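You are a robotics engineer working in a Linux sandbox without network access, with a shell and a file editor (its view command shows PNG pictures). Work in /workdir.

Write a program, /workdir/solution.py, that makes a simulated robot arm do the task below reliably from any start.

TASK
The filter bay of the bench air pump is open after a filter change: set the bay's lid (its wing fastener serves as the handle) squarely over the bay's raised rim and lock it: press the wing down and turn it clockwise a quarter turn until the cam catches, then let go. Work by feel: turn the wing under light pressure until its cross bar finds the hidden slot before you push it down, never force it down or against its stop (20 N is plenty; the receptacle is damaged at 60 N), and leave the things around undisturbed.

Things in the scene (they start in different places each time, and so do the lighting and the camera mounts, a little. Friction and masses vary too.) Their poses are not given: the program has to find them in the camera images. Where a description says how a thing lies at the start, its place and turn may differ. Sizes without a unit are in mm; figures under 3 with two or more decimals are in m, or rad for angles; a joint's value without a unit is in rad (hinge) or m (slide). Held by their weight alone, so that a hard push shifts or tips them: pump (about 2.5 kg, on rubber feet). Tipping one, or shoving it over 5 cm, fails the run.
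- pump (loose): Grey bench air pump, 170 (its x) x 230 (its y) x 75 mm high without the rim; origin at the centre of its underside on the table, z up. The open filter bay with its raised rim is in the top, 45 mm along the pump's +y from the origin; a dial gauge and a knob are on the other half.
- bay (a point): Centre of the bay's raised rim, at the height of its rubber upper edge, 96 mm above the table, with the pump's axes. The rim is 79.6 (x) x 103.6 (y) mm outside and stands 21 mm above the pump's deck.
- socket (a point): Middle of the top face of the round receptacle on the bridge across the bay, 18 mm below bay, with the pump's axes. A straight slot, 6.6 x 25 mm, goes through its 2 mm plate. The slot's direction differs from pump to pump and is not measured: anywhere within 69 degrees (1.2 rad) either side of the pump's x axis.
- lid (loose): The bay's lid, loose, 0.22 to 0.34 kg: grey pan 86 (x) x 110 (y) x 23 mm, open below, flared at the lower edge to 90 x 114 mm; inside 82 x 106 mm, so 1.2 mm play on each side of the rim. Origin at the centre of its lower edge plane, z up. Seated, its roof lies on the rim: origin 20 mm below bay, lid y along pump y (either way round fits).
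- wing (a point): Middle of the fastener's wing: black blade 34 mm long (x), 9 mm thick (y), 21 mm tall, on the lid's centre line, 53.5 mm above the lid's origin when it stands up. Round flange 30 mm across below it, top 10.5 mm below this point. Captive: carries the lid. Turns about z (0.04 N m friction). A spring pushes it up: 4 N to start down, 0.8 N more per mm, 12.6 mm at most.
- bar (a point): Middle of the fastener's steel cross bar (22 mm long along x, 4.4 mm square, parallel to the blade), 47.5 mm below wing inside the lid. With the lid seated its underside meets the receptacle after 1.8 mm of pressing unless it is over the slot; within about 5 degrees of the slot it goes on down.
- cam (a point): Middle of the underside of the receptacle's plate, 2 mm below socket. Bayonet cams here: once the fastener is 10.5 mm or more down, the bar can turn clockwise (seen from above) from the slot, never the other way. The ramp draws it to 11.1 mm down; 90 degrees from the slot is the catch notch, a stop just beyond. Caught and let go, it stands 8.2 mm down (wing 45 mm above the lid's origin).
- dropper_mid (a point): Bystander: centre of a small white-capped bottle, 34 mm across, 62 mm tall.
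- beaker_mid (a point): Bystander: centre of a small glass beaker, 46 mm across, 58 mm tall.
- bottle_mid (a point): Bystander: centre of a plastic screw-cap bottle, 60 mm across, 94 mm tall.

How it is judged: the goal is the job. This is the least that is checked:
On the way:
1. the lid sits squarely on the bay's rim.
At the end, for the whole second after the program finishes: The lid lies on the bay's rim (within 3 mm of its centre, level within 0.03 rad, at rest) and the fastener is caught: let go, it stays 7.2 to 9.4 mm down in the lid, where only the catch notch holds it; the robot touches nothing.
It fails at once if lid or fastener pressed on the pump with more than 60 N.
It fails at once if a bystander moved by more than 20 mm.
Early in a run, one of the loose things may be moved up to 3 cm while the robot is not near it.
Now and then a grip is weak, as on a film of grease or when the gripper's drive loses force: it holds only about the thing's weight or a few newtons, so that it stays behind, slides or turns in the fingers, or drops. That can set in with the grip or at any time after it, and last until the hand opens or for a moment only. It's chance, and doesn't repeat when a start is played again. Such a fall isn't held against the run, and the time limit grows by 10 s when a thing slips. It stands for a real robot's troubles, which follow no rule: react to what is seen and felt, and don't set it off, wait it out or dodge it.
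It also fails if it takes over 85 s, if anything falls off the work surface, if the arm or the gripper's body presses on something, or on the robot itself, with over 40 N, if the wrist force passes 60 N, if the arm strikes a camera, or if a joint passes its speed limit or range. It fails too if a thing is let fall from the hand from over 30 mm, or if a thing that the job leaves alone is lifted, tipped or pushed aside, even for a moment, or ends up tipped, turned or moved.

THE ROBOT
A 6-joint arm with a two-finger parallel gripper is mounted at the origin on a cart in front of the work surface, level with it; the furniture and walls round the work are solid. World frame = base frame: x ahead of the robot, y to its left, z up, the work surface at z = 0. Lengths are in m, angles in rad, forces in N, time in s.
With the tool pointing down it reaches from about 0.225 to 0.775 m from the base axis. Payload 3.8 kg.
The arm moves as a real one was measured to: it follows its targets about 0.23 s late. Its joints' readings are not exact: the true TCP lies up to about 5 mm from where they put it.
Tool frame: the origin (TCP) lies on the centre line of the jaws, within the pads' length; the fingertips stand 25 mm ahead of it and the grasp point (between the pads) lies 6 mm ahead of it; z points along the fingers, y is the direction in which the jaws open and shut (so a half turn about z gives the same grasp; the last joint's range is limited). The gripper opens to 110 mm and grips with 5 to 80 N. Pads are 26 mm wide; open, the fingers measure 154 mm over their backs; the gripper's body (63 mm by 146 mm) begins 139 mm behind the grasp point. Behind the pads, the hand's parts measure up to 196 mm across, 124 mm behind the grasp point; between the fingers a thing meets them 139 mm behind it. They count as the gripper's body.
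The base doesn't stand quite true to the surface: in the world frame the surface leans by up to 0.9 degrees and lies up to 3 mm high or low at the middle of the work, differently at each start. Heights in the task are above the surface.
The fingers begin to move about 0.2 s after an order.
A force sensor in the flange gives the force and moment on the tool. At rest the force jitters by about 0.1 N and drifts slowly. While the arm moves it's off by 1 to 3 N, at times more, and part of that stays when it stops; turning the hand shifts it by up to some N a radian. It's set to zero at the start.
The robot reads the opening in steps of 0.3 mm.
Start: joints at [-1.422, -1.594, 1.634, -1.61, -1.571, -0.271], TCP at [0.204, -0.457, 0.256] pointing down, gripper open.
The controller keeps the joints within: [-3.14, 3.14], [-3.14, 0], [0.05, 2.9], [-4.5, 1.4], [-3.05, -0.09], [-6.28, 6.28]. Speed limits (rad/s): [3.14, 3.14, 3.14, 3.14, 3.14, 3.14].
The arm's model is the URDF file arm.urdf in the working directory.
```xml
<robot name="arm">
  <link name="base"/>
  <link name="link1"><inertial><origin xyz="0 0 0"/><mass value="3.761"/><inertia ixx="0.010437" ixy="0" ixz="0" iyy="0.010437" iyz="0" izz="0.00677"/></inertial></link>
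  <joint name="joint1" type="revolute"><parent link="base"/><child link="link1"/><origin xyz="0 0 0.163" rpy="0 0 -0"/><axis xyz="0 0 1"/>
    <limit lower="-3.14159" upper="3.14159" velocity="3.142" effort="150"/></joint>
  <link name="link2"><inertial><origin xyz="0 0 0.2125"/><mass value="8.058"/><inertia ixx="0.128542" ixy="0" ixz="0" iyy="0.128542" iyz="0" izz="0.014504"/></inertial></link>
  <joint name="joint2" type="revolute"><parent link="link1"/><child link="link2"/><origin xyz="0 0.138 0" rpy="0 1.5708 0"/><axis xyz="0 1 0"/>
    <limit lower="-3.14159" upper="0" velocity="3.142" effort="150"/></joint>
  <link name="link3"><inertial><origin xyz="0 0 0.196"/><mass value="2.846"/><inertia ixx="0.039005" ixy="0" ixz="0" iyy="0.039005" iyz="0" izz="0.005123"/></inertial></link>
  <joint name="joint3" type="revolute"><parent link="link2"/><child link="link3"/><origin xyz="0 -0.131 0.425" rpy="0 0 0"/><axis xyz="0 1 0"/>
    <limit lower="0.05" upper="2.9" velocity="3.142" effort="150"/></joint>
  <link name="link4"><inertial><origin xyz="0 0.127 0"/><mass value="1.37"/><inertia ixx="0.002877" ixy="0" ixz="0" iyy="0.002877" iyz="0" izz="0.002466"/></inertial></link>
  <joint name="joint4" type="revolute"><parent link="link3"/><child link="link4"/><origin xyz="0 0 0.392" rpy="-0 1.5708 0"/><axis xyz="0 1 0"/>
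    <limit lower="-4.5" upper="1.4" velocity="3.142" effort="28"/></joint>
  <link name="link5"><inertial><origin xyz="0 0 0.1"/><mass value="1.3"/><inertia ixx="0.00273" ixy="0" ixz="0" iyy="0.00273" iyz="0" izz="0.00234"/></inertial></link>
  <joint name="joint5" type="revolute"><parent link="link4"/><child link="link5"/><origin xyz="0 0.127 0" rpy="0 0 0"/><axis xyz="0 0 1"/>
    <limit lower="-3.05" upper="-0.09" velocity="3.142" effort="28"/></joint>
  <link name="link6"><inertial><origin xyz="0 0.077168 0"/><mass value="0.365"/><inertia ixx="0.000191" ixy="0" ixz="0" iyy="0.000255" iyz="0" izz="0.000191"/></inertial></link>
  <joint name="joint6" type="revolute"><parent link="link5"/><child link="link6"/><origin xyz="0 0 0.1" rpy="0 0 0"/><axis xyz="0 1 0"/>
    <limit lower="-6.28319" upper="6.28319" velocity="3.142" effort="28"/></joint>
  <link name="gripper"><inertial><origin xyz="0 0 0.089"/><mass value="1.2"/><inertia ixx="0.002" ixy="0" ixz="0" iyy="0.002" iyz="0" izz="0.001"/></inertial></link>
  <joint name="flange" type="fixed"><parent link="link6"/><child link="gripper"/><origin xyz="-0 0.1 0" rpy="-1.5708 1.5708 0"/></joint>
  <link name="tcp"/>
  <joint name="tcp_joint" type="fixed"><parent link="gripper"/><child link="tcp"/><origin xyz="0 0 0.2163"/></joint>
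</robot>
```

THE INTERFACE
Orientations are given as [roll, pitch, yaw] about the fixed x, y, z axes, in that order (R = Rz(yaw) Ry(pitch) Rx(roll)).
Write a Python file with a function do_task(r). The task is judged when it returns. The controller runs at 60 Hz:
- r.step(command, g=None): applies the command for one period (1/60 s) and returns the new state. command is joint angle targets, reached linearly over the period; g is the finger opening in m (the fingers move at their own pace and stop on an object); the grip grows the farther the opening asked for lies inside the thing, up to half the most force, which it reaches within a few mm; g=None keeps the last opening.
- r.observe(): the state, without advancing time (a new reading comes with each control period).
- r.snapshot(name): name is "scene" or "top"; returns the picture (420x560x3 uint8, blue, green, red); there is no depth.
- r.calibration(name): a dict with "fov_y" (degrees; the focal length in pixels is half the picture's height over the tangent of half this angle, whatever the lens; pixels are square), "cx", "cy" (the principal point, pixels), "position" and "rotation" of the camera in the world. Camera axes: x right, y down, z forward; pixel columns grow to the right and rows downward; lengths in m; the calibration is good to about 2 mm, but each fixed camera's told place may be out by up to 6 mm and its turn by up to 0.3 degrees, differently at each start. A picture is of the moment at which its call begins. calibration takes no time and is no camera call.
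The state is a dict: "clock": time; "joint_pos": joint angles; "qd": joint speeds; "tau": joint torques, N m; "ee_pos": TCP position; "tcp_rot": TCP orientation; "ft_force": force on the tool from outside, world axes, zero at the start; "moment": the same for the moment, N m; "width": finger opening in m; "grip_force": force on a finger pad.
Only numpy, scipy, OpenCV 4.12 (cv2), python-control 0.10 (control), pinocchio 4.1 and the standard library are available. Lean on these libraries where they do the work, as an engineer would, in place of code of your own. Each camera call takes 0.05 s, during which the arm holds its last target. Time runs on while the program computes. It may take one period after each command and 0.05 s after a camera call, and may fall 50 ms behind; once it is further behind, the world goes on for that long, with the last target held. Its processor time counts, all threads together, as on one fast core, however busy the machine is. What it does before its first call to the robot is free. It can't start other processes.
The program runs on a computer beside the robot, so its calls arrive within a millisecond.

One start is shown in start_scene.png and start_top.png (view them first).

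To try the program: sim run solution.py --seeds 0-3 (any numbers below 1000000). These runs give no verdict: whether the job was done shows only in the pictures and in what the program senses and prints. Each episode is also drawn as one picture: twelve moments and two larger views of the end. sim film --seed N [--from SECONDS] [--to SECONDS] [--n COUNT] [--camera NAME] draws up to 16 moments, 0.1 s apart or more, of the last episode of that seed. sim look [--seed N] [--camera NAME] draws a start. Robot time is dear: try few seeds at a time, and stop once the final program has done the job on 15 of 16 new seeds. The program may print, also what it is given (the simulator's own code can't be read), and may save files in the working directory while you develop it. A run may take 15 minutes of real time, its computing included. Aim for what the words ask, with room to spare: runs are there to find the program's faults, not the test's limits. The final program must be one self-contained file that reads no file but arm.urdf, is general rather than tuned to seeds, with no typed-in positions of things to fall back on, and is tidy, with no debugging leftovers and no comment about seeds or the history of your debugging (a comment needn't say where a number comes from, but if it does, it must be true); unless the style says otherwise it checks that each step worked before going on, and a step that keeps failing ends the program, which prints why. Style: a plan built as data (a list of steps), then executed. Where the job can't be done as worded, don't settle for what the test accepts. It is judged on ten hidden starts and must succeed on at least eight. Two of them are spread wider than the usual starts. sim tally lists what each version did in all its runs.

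View /workdir/start_scene.png

View /workdir/start_top.png

```bash
cd /workdir; ls -la; sim --help; nproc; python3 -V
```

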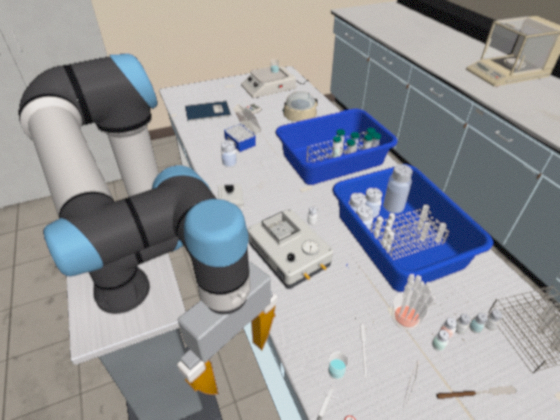

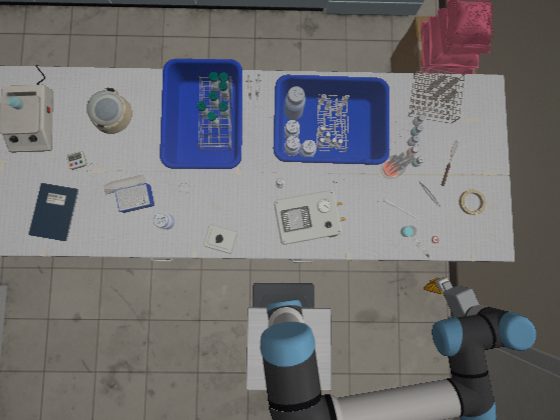

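```text
total 684
drwxr-xr-x  3 agent agent   4096 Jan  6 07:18 .
drwxr-xr-x 23 root  root    4096 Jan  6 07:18 ..
-rw-r--r--  1 agent agent   2853 Jan  1  1970 arm.urdf
drwxr-xr-x  2 agent agent   4096 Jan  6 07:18 pics
-rw-r--r--  1 agent agent 366315 Jan  1  1970 start_scene.png
-rw-r--r--  1 agent agent 312270 Jan  1  1970 start_top.png
usage: sim [-h] {run,look,film,tally} ...

positional arguments:
  {run,look,film,tally}

options:
  -h, --help            show this help message and exit
4
Python 3.13.15
```

```bash
cd /workdir; for c in run look film tally; do sim $c --help; done; ls pics; python3 -c "
import cv2
a=cv2.imread('start_top.png');b=cv2.imread('start_scene.png')
import numpy as np
cv2.imwrite('/tmp/z.png',np.vstack([cv2.resize(a[170:270,190:360],None,fx=7,fy=7,interpolation=cv2.INTER_CUBIC),cv2.resize(b[170:290,190:360],None,fx=7,fy=7,interpolation=cv2.INTER_CUBIC)]))"
```

View /tmp/z.png

```text
usage: sim run [-h] [--seeds SEEDS] [--film] program

positional arguments:
  program

options:
  -h, --help     show this help message and exit
  --seeds SEEDS
  --film
usage: sim look [-h] [--seed SEED] [--camera CAMERA]

options:
  -h, --help       show this help message and exit
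  --seed SEED
  --camera CAMERA
usage: sim film [-h] [--seed SEED] [--from START] [--to STOP] [--n N]
                [--camera CAMERA]

options:
  -h, --help       show this help message and exit
  --seed SEED
  --from START
  --to STOP
  --n N
  --camera CAMERA
usage: sim tally [-h] [program]

positional arguments:
  program

options:
  -h, --help  show this help message and exit
```

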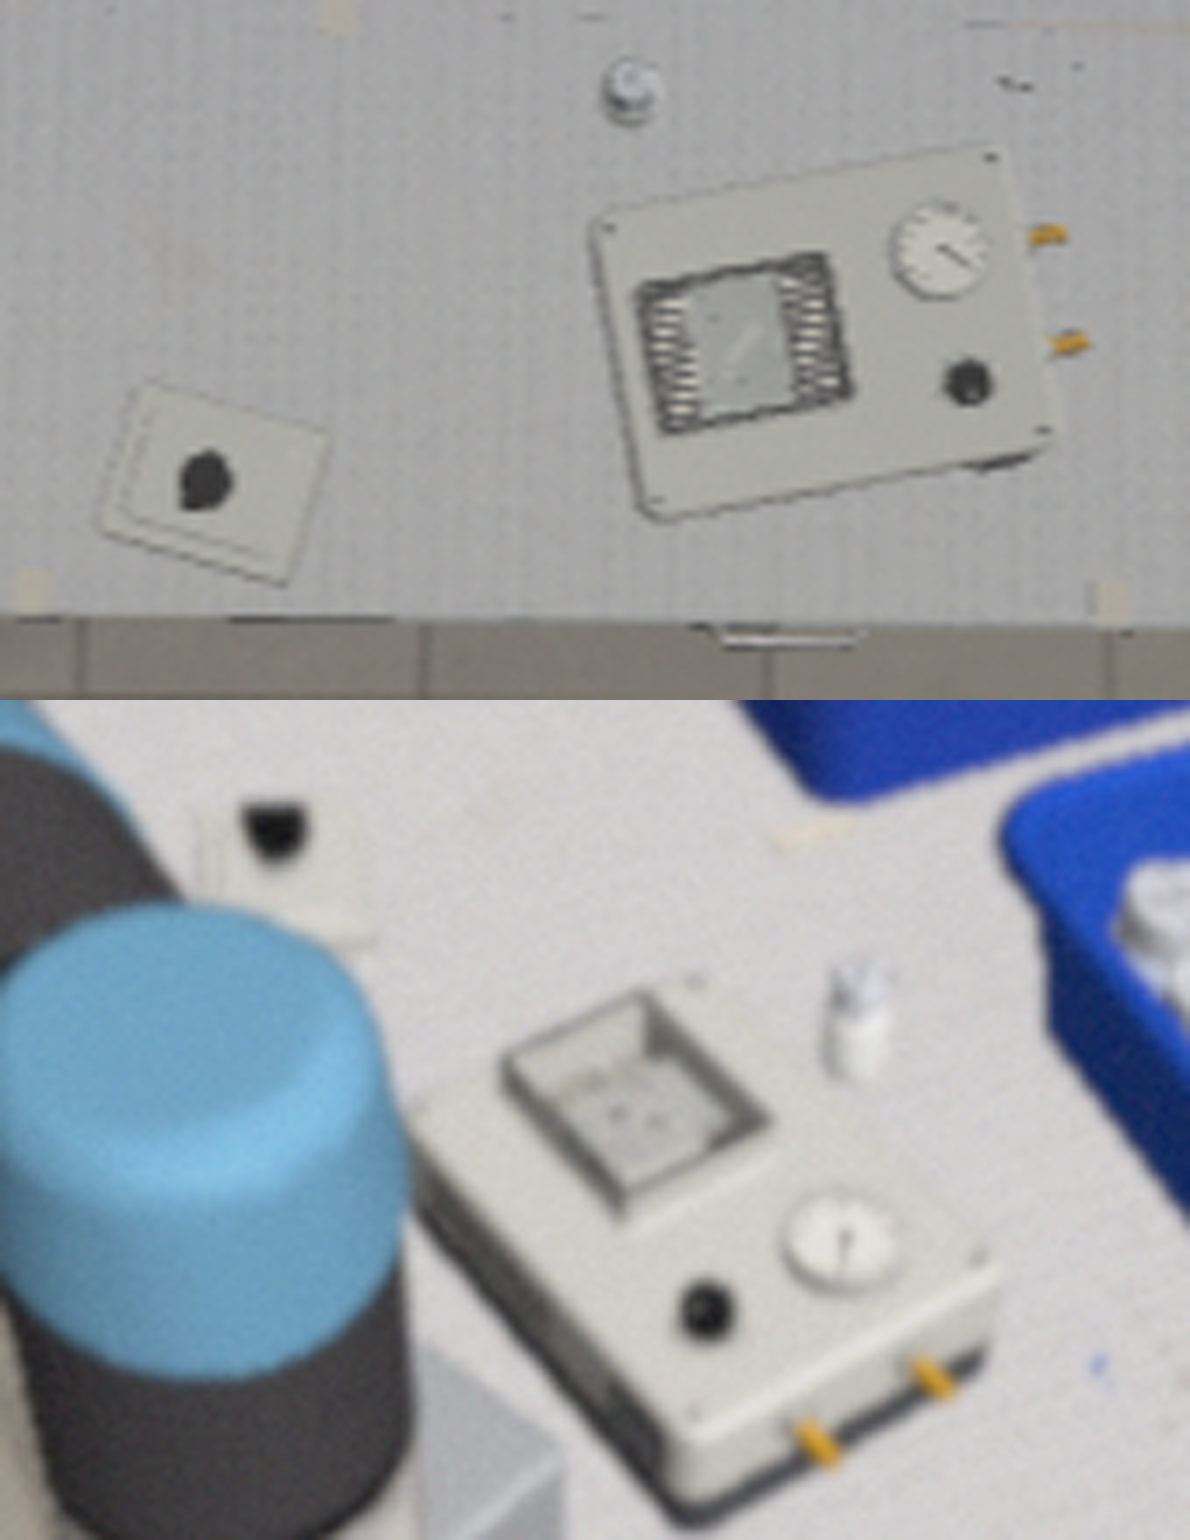

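```bash
cd /workdir; mkdir -p data; cat > grab.py <<'E'
import numpy as np, pickle, time, os
def do_task(r):
    s=r.observe()
    d={'s':s}
    for n in ('top','scene'):
        d[n+'_cal']=r.calibration(n)
        d[n]=[r.snapshot(n) for i in range(4)]
    print(d['top_cal'],d['scene_cal'],r.observe())
    pickle.dump(d,open('data/g_%d.pkl'%time.time_ns(),'wb'))
E
time sim run grab.py --seeds 0-11; ls data pics
```

```text
seed 0: ran (1.7 s)
  peaks (forces smoothed over 0.04 s; joint_speed as a share of its limit): {'wrist_N': 0.03, 'joint_speed': 0.0}
  printed:
    {'fov_y': 61.462767482342386, 'cx': 277.0015243579997, 'cy': 208.58312853257303, 'position': array([0.42002579, 0.05965068, 1.39711766]), 'rotation': array([-3.05292899,  0.00660743, -1.56812437])} {'fov_y': 55.75404661468739, 'cx': 285.42874438770355, 'cy': 210.9136028028516, 'position': array([ 0.14032779, -0.81426255,  0.9225799 ]), 'rotation': array([-2.30217195,  0.02870719, -0.43336541])} {'clock': 0.4, 'joint_pos': array([-1.4223  , -1.594308,  1.6338  , -1.610304, -1.5708  , -0.271308]), 'qd': array([ 3.24919265e-04,  1.19102611e-04, -2.62256537e-04,  1.57392257e-04,
            3.06096467e-05, -1.55123640e-04]), 'tau': array([-1.40899588e-01, -2.30525225e+01, -2.45622509e+01, -2.85398378e+00,
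           -1.22359054e-02, -2.82683643e-02]), 'ee_pos': array([ 0.20379337, -0.45658113,  0.25610726]), 'tcp_rot': array([-3.14158491e+00,  1.41155089e-05,  1.99060065e+00]), 'ft_force': array([0.09129833, 0.15813654, 0.08198587]), 'moment': array([-0.00484883, -0.00646461, -0.00123701]), 'grip_force': 0.0, 'width': 0.110514}
seed 1: ran (1.7 s)
  peaks (forces smoothed over 0.04 s; joint_speed as a share of its limit): {'wrist_N': 0.05, 'joint_speed': 0.0}
  printed:
    {'fov_y': 61.462767482342386, 'cx': 277.0015243579997, 'cy': 208.58312853257303, 'position': array([0.43670784, 0.06176622, 1.39090867]), 'rotation': array([-3.08959736, -0.00642716, -1.59000516])} {'fov_y': 55.75404661468739, 'cx': 285.42874438770355, 'cy': 210.9136028028516, 'position': array([ 0.1678389 , -0.78737979,  0.93475985]), 'rotation': array([-2.31226538,  0.01298959, -0.43187083])} {'clock': 0.4, 'joint_pos': array([-1.4223  , -1.594296,  1.6338  , -1.610292, -1.5708  , -0.271296]), 'qd': array([-0.00016888,  0.00046782, -0.00058415, -0.00055252,  0.00021041,
            0.00017799]), 'tau': array([  0.30314423, -23.29774458, -24.54578512,  -2.84988839,
             0.06975899,  -0.03543444]), 'ee_pos': array([ 0.20379297, -0.45657848,  0.25610028]), 'tcp_rot': array([-3.14159135e+00, -9.00658386e-06,  1.99058865e+00]), 'ft_force': array([ 0.25343331,  0.03881721, -0.03762658]), 'moment': array([-0.00388937,  0.00239999,  0.00580809]), 'grip_force': 0.0, 'width': 0.110514}
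seed 2: ran (1.7 s)
  peaks (forces smoothed over 0.04 s; joint_speed as a share of its limit): {'wrist_N': 0.03, 'joint_speed': 0.0}
  printed:
    {'fov_y': 61.462767482342386, 'cx': 277.0015243579997, 'cy': 208.58312853257303, 'position': array([0.40196798, 0.03833968, 1.41770369]), 'rotation': array([-3.05342056,  0.01583658, -1.60014354])} {'fov_y': 55.75404661468739, 'cx': 285.42874438770355, 'cy': 210.9136028028516, 'position': array([ 0.13296438, -0.81651137,  0.92497044]), 'rotation': array([-2.30398846e+00, -1.81917654e-03, -4.20336873e-01])} {'clock': 0.4, 'joint_pos': array([-1.4223  , -1.594296,  1.6338  , -1.610304, -1.5708  , -0.271296]), 'qd': array([-0.00019577,  0.00042319, -0.00010971,  0.00012932, -0.00068998,
            0.00021823]), 'tau': array([-2.20165080e-01, -2.29934609e+01, -2.45986707e+01, -2.75982423e+00,
            1.99624359e-02,  1.17432339e-02]), 'ee_pos': array([ 0.20379353, -0.45658224,  0.25610148]), 'tcp_rot': array([-3.14158813e+00,  2.55450898e-06,  1.99058865e+00]), 'ft_force': array([ 0.22788935, -0.13198634,  0.14218375]), 'moment': array([-0.00053675, -0.00014456, -0.00188931]), 'grip_force': 0.0, 'width': 0.110514}
seed 3: ran (1.7 s)
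  peaks (forces smoothed over 0.04 s; joint_speed as a share of its limit): {'wrist_N': 0.03, 'joint_speed': 0.0}
  printed:
    {'fov_y': 61.462767482342386, 'cx': 277.0015243579997, 'cy': 208.58312853257303, 'position': array([0.39994176, 0.04657735, 1.40951456]), 'rotation': array([-3.05478268,  0.00792913, -1.5832091 ])} {'fov_y': 55.75404661468739, 'cx': 285.42874438770355, 'cy': 210.9136028028516, 'position': array([ 0.131074  , -0.79918618,  0.92804708]), 'rotation': array([-2.2973138 , -0.03227485, -0.39217244])} {'clock': 0.4, 'joint_pos': array([-1.4223  , -1.594296,  1.6338  , -1.610304, -1.5708  , -0.271296]), 'qd': array([ 2.58215176e-04, -1.93484558e-04, -6.97716786e-05,  3.64070233e-04,
           -1.36527413e-07,  3.26078669e-04]), 'tau': array([-3.71806595e-01, -2.33456672e+01, -2.45714106e+01, -2.78764321e+00,
           -7.56729942e-03,  2.05075618e-02]), 'ee_pos': array([ 0.20379353, -0.45658224,  0.25610148]), 'tcp_rot': array([-3.14158813e+00,  2.55450898e-06,  1.99058865e+00]), 'ft_force': array([-0.04330837, -0.18654395,  0.04653972]), 'moment': array([-0.0001385 ,  0.0034332 , -0.00867018]), 'grip_force': 0.0, 'width': 0.110514}
seed 4: ran (1.7 s)
  peaks (forces smoothed over 0.04 s; joint_speed as a share of its limit): {'wrist_N': 0.03, 'joint_speed': 0.0}
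  printed:
    {'fov_y': 61.462767482342386, 'cx': 277.0015243579997, 'cy': 208.58312853257303, 'position': array([0.43355265, 0.06349487, 1.3901861 ]), 'rotation': array([-3.05794814, -0.00756884, -1.60310143])} {'fov_y': 55.75404661468739, 'cx': 285.42874438770355, 'cy': 210.9136028028516, 'position': array([ 0.1593689 , -0.78116224,  0.95954038]), 'rotation': array([-2.34181424,  0.0047215 , -0.42608349])} {'clock': 0.4, 'joint_pos': array([-1.4223  , -1.594296,  1.6338  , -1.610304, -1.5708  , -0.271296]), 'qd': array([ 2.80885498e-04,  2.13163797e-05, -7.87014621e-04,  1.67823573e-04,
            5.39206385e-04,  7.50026384e-04]), 'tau': array([  0.26285434, -23.46824338, -24.46425383,  -2.83822762,
             0.03537033,  -0.02573375]), 'ee_pos': array([ 0.20379353, -0.45658224,  0.25610148]), 'tcp_rot': array([-3.14158813e+00,  2.55450898e-06,  1.99058865e+00]), 'ft_force': array([ 0.03626078, -0.066622  ,  0.1228822 ]), 'moment': array([ 0.00228649, -0.00286192, -0.00402728]), 'grip_force': 0.0, 'width': 0.110514}
seed 5: ran (1.7 s)
  peaks (forces smoothed over 0.04 s; joint_speed as a share of its limit): {'wrist_N': 0.03, 'joint_speed': 0.0}
  printed:
    {'fov_y': 61.462767482342386, 'cx': 277.0015243579997, 'cy': 208.58312853257303, 'position': array([0.39510885, 0.04111921, 1.41689083]), 'rotation': array([-3.04358439,  0.01083716, -1.59106318])} {'fov_y': 55.75404661468739, 'cx': 285.42874438770355, 'cy': 210.9136028028516, 'position': array([ 0.14535207, -0.79040284,  0.91793283]), 'rotation': array([-2.28551503,  0.01742278, -0.45004082])} {'clock': 0.4, 'joint_pos': array([-1.4223  , -1.594308,  1.6338  , -1.610304, -1.5708  , -0.271296]), 'qd': array([-0.00078039,  0.00054019, -0.00021462,  0.00017691, -0.00068206,
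            0.00051687]), 'tau': array([-2.40410543e-01, -2.28778586e+01, -2.46182781e+01, -2.85579060e+00,
            1.14723500e-02,  2.08200854e-02]), 'ee_pos': array([ 0.20379337, -0.45658113,  0.25610726]), 'tcp_rot': array([-3.14158491e+00,  1.41156018e-05,  1.99058865e+00]), 'ft_force': array([ 0.13339807,  0.02631625, -0.02176034]), 'moment': array([-0.00458433, -0.00316178,  0.00231733]), 'grip_force': 0.0, 'width': 0.110514}
seed 6: ran (1.7 s)
  peaks (forces smoothed over 0.04 s; joint_speed as a share of its limit): {'wrist_N': 0.05, 'joint_speed': 0.0}
  printed:
    {'fov_y': 61.462767482342386, 'cx': 277.0015243579997, 'cy': 208.58312853257303, 'position': array([0.41774965, 0.03776306, 1.41858649]), 'rotation': array([-3.06894126,  0.00536894, -1.54605154])} {'fov_y': 55.75404661468739, 'cx': 285.42874438770355, 'cy': 210.9136028028516, 'position': array([ 0.1679004 , -0.78050232,  0.95717014]), 'rotation': array([-2.3185505 ,  0.02499951, -0.43470526])} {'clock': 0.4, 'joint_pos': array([-1.4223  , -1.594308,  1.6338  , -1.610304, -1.5708  , -0.271308]), 'qd': array([-9.59214332e-05,  1.49949402e-04,  6.29633593e-06,  4.40907912e-04,
           -6.97344565e-04, -2.77692356e-04]), 'tau': array([  0.18541346, -23.29950333, -24.53067285,  -2.80299674,
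             0.03664782,   0.03204511]), 'ee_pos': array([ 0.20379337, -0.45658113,  0.25610726]), 'tcp_rot': array([-3.14158491e+00,  1.41155089e-05,  1.99060065e+00]), 'ft_force': array([0.22482819, 0.07993377, 0.07820067]), 'moment': array([1.76991373e-03, 1.51157379e-05, 5.42404837e-03]), 'grip_force': 0.0, 'width': 0.110514}
seed 7: ran (1.7 s)
  peaks (forces smoothed over 0.04 s; joint_speed as a share of its limit): {'wrist_N': 0.02, 'joint_speed': 0.0}
  printed:
    {'fov_y': 61.462767482342386, 'cx': 277.0015243579997, 'cy': 208.58312853257303, 'position': array([0.41042039, 0.05397151, 1.38616315]), 'rotation': array([-3.06514786, -0.01594973, -1.58553047])} {'fov_y': 55.75404661468739, 'cx': 285.42874438770355, 'cy': 210.9136028028516, 'position': array([ 0.12042704, -0.81111559,  0.91344061]), 'rotation': array([-2.27789147,  0.01114664, -0.46371991])} {'clock': 0.4, 'joint_pos': array([-1.4223  , -1.594296,  1.6338  , -1.610304, -1.5708  , -0.271308]), 'qd': array([ 2.98279746e-05, -1.29996935e-04,  1.02149350e-04,  5.17525476e-04,
            4.48148465e-04,  1.20972793e-04]), 'tau': array([-4.01250585e-01, -2.29157162e+01, -2.45836827e+01, -2.82176981e+00,
           -2.36110681e-02,  1.28511081e-02]), 'ee_pos': array([ 0.20379353, -0.45658224,  0.25610148]), 'tcp_rot': array([-3.14158813e+00,  2.55445470e-06,  1.99060065e+00]), 'ft_force': array([ 0.16560443, -0.11003264, -0.20121355]), 'moment': array([-0.00037069,  0.00165487, -0.00054551]), 'grip_force': 0.0, 'width': 0.110514}
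seed 8: ran (1.7 s)
  peaks (forces smoothed over 0.04 s; joint_speed as a share of its limit): {'wrist_N': 0.02, 'joint_speed': 0.0}
  printed:
    {'fov_y': 61.462767482342386, 'cx': 277.0015243579997, 'cy': 208.58312853257303, 'position': array([0.40231216, 0.06787222, 1.40927851]), 'rotation': array([-3.04537958, -0.01490113, -1.59848756])} {'fov_y': 55.75404661468739, 'cx': 285.42874438770355, 'cy': 210.9136028028516, 'position': array([ 0.12985298, -0.78826032,  0.95091582]), 'rotation': array([-2.31254139, -0.01116448, -0.45355174])} {'clock': 0.4, 'joint_pos': array([-1.4223  , -1.594308,  1.6338  , -1.610304, -1.5708  , -0.271296]), 'qd': array([ 0.00010118, -0.00030322, -0.00076612,  0.00076878, -0.00019433,
           -0.00027787]), 'tau': array([ 1.23042791e-01, -2.33942418e+01, -2.45830043e+01, -2.80010628e+00,
            2.85019806e-02,  1.58239280e-02]), 'ee_pos': array([ 0.20379337, -0.45658113,  0.25610726]), 'tcp_rot': array([-3.14158491e+00,  1.41156018e-05,  1.99058865e+00]), 'ft_force': array([ 0.09115167,  0.33624335, -0.21088712]), 'moment': array([-0.00373097,  0.00462181,  0.00070354]), 'grip_force': 0.0, 'width': 0.110514}
seed 9: ran (1.7 s)
  peaks (forces smoothed over 0.04 s; joint_speed as a share of its limit): {'wrist_N': 0.03, 'joint_speed': 0.0}
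  printed:
    {'fov_y': 61.462767482342386, 'cx': 277.0015243579997, 'cy': 208.58312853257303, 'position': array([0.40582272, 0.06205018, 1.41649952]), 'rotation': array([-3.0509474 ,  0.00662346, -1.56010111])} {'fov_y': 55.75404661468739, 'cx': 285.42874438770355, 'cy': 210.9136028028516, 'position': array([ 0.14662858, -0.7696942 ,  0.93455671]), 'rotation': array([-2.32368628,  0.00998206, -0.43009912])} {'clock': 0.4, 'joint_pos': array([-1.422312, -1.594308,  1.6338  , -1.610304, -1.5708  , -0.271296]), 'qd': array([-1.57690073e-04,  2.69750309e-04,  5.09796312e-04, -1.66785679e-05,
           -4.87517075e-05, -2.96002042e-04]), 'tau': array([  0.30613455, -23.57753732, -24.51987474,  -2.78956881,
             0.03195128,   0.03680502]), 'ee_pos': array([ 0.20378789, -0.45658358,  0.25610726]), 'tcp_rot': array([-3.14158491e+00,  1.41156018e-05,  1.99057665e+00]), 'ft_force': array([-0.23766532, -0.27089783,  0.06952391]), 'moment': array([-0.00219362, -0.00250199,  0.00081593]), 'grip_force': 0.0, 'width': 0.110514}
seed 10: ran (1.7 s)
  peaks (forces smoothed over 0.04 s; joint_speed as a share of its limit): {'wrist_N': 0.03, 'joint_speed': 0.0}
  printed:
    {'fov_y': 61.462767482342386, 'cx': 277.0015243579997, 'cy': 208.58312853257303, 'position': array([0.42315678, 0.0472052 , 1.42284207]), 'rotation': array([-3.06939201, -0.0063126 , -1.60010361])} {'fov_y': 55.75404661468739, 'cx': 285.42874438770355, 'cy': 210.9136028028516, 'position': array([ 0.13636623, -0.79064723,  0.92666391]), 'rotation': array([-2.30473458, -0.01051957, -0.43633563])} {'clock': 0.4, 'joint_pos': array([-1.4223  , -1.594296,  1.6338  , -1.610292, -1.570812, -0.271296]), 'qd': array([-0.00015493,  0.00019051,  0.00036439, -0.00046158, -0.00061732,
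            0.00031368]), 'tau': array([  0.09659555, -23.09794092, -24.59733569,  -2.80994828,
             0.0291369 ,  -0.02594566]), 'ee_pos': array([ 0.20378922, -0.45657904,  0.25610028]), 'tcp_rot': array([-3.14157979e+00, -1.22223470e-05,  1.99058865e+00]), 'ft_force': array([-0.02297814,  0.03105959, -0.18686157]), 'moment': array([-0.00307624, -0.00337985, -0.00111122]), 'grip_force': 0.0, 'width': 0.110514}
seed 11: ran (1.7 s)
  peaks (forces smoothed over 0.04 s; joint_speed as a share of its limit): {'wrist_N': 0.04, 'joint_speed': 0.0}
  printed:
    {'fov_y': 61.462767482342386, 'cx': 277.0015243579997, 'cy': 208.58312853257303, 'position': array([0.38887731, 0.06435495, 1.38425054]), 'rotation': array([-3.02891036, -0.00516737, -1.5607816 ])} {'fov_y': 55.75404661468739, 'cx': 285.42874438770355, 'cy': 210.9136028028516, 'position': array([ 0.12187269, -0.77813312,  0.94699616]), 'rotation': array([-2.31868414, -0.02085106, -0.41383878])} {'clock': 0.4, 'joint_pos': array([-1.4223  , -1.594296,  1.6338  , -1.610304, -1.5708  , -0.271308]), 'qd': array([-0.00050556, -0.00025984,  0.00049691, -0.00071449, -0.00022857,
           -0.0004785 ]), 'tau': array([-1.21883009e-02, -2.36096387e+01, -2.45447658e+01, -2.76748360e+00,
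            1.55764177e-02, -2.68149986e-02]), 'ee_pos': array([ 0.20379353, -0.45658224,  0.25610148]), 'tcp_rot': array([-3.14158813e+00,  2.55445470e-06,  1.99060065e+00]), 'ft_force': array([ 0.12443568, -0.23552858,  0.21074083]), 'moment': array([-0.00096632, -0.00428143,  0.00431479]), 'grip_force': 0.0, 'width': 0.110514}
12 run
data:
g_1799219936255276934.pkl
g_1799219936256767175.pkl
g_1799219936264412920.pkl
g_1799219936303580688.pkl
g_1799219941874699523.pkl
g_1799219941885647241.pkl
g_1799219942087009445.pkl
g_1799219942207530841.pkl
g_1799219947520530481.pkl
g_1799219947863950327.pkl
g_1799219948235754533.pkl
g_1799219949105411815.pkl

pics:

real	0m19.597s
user	0m0.021s
sys	0m0.004s
```

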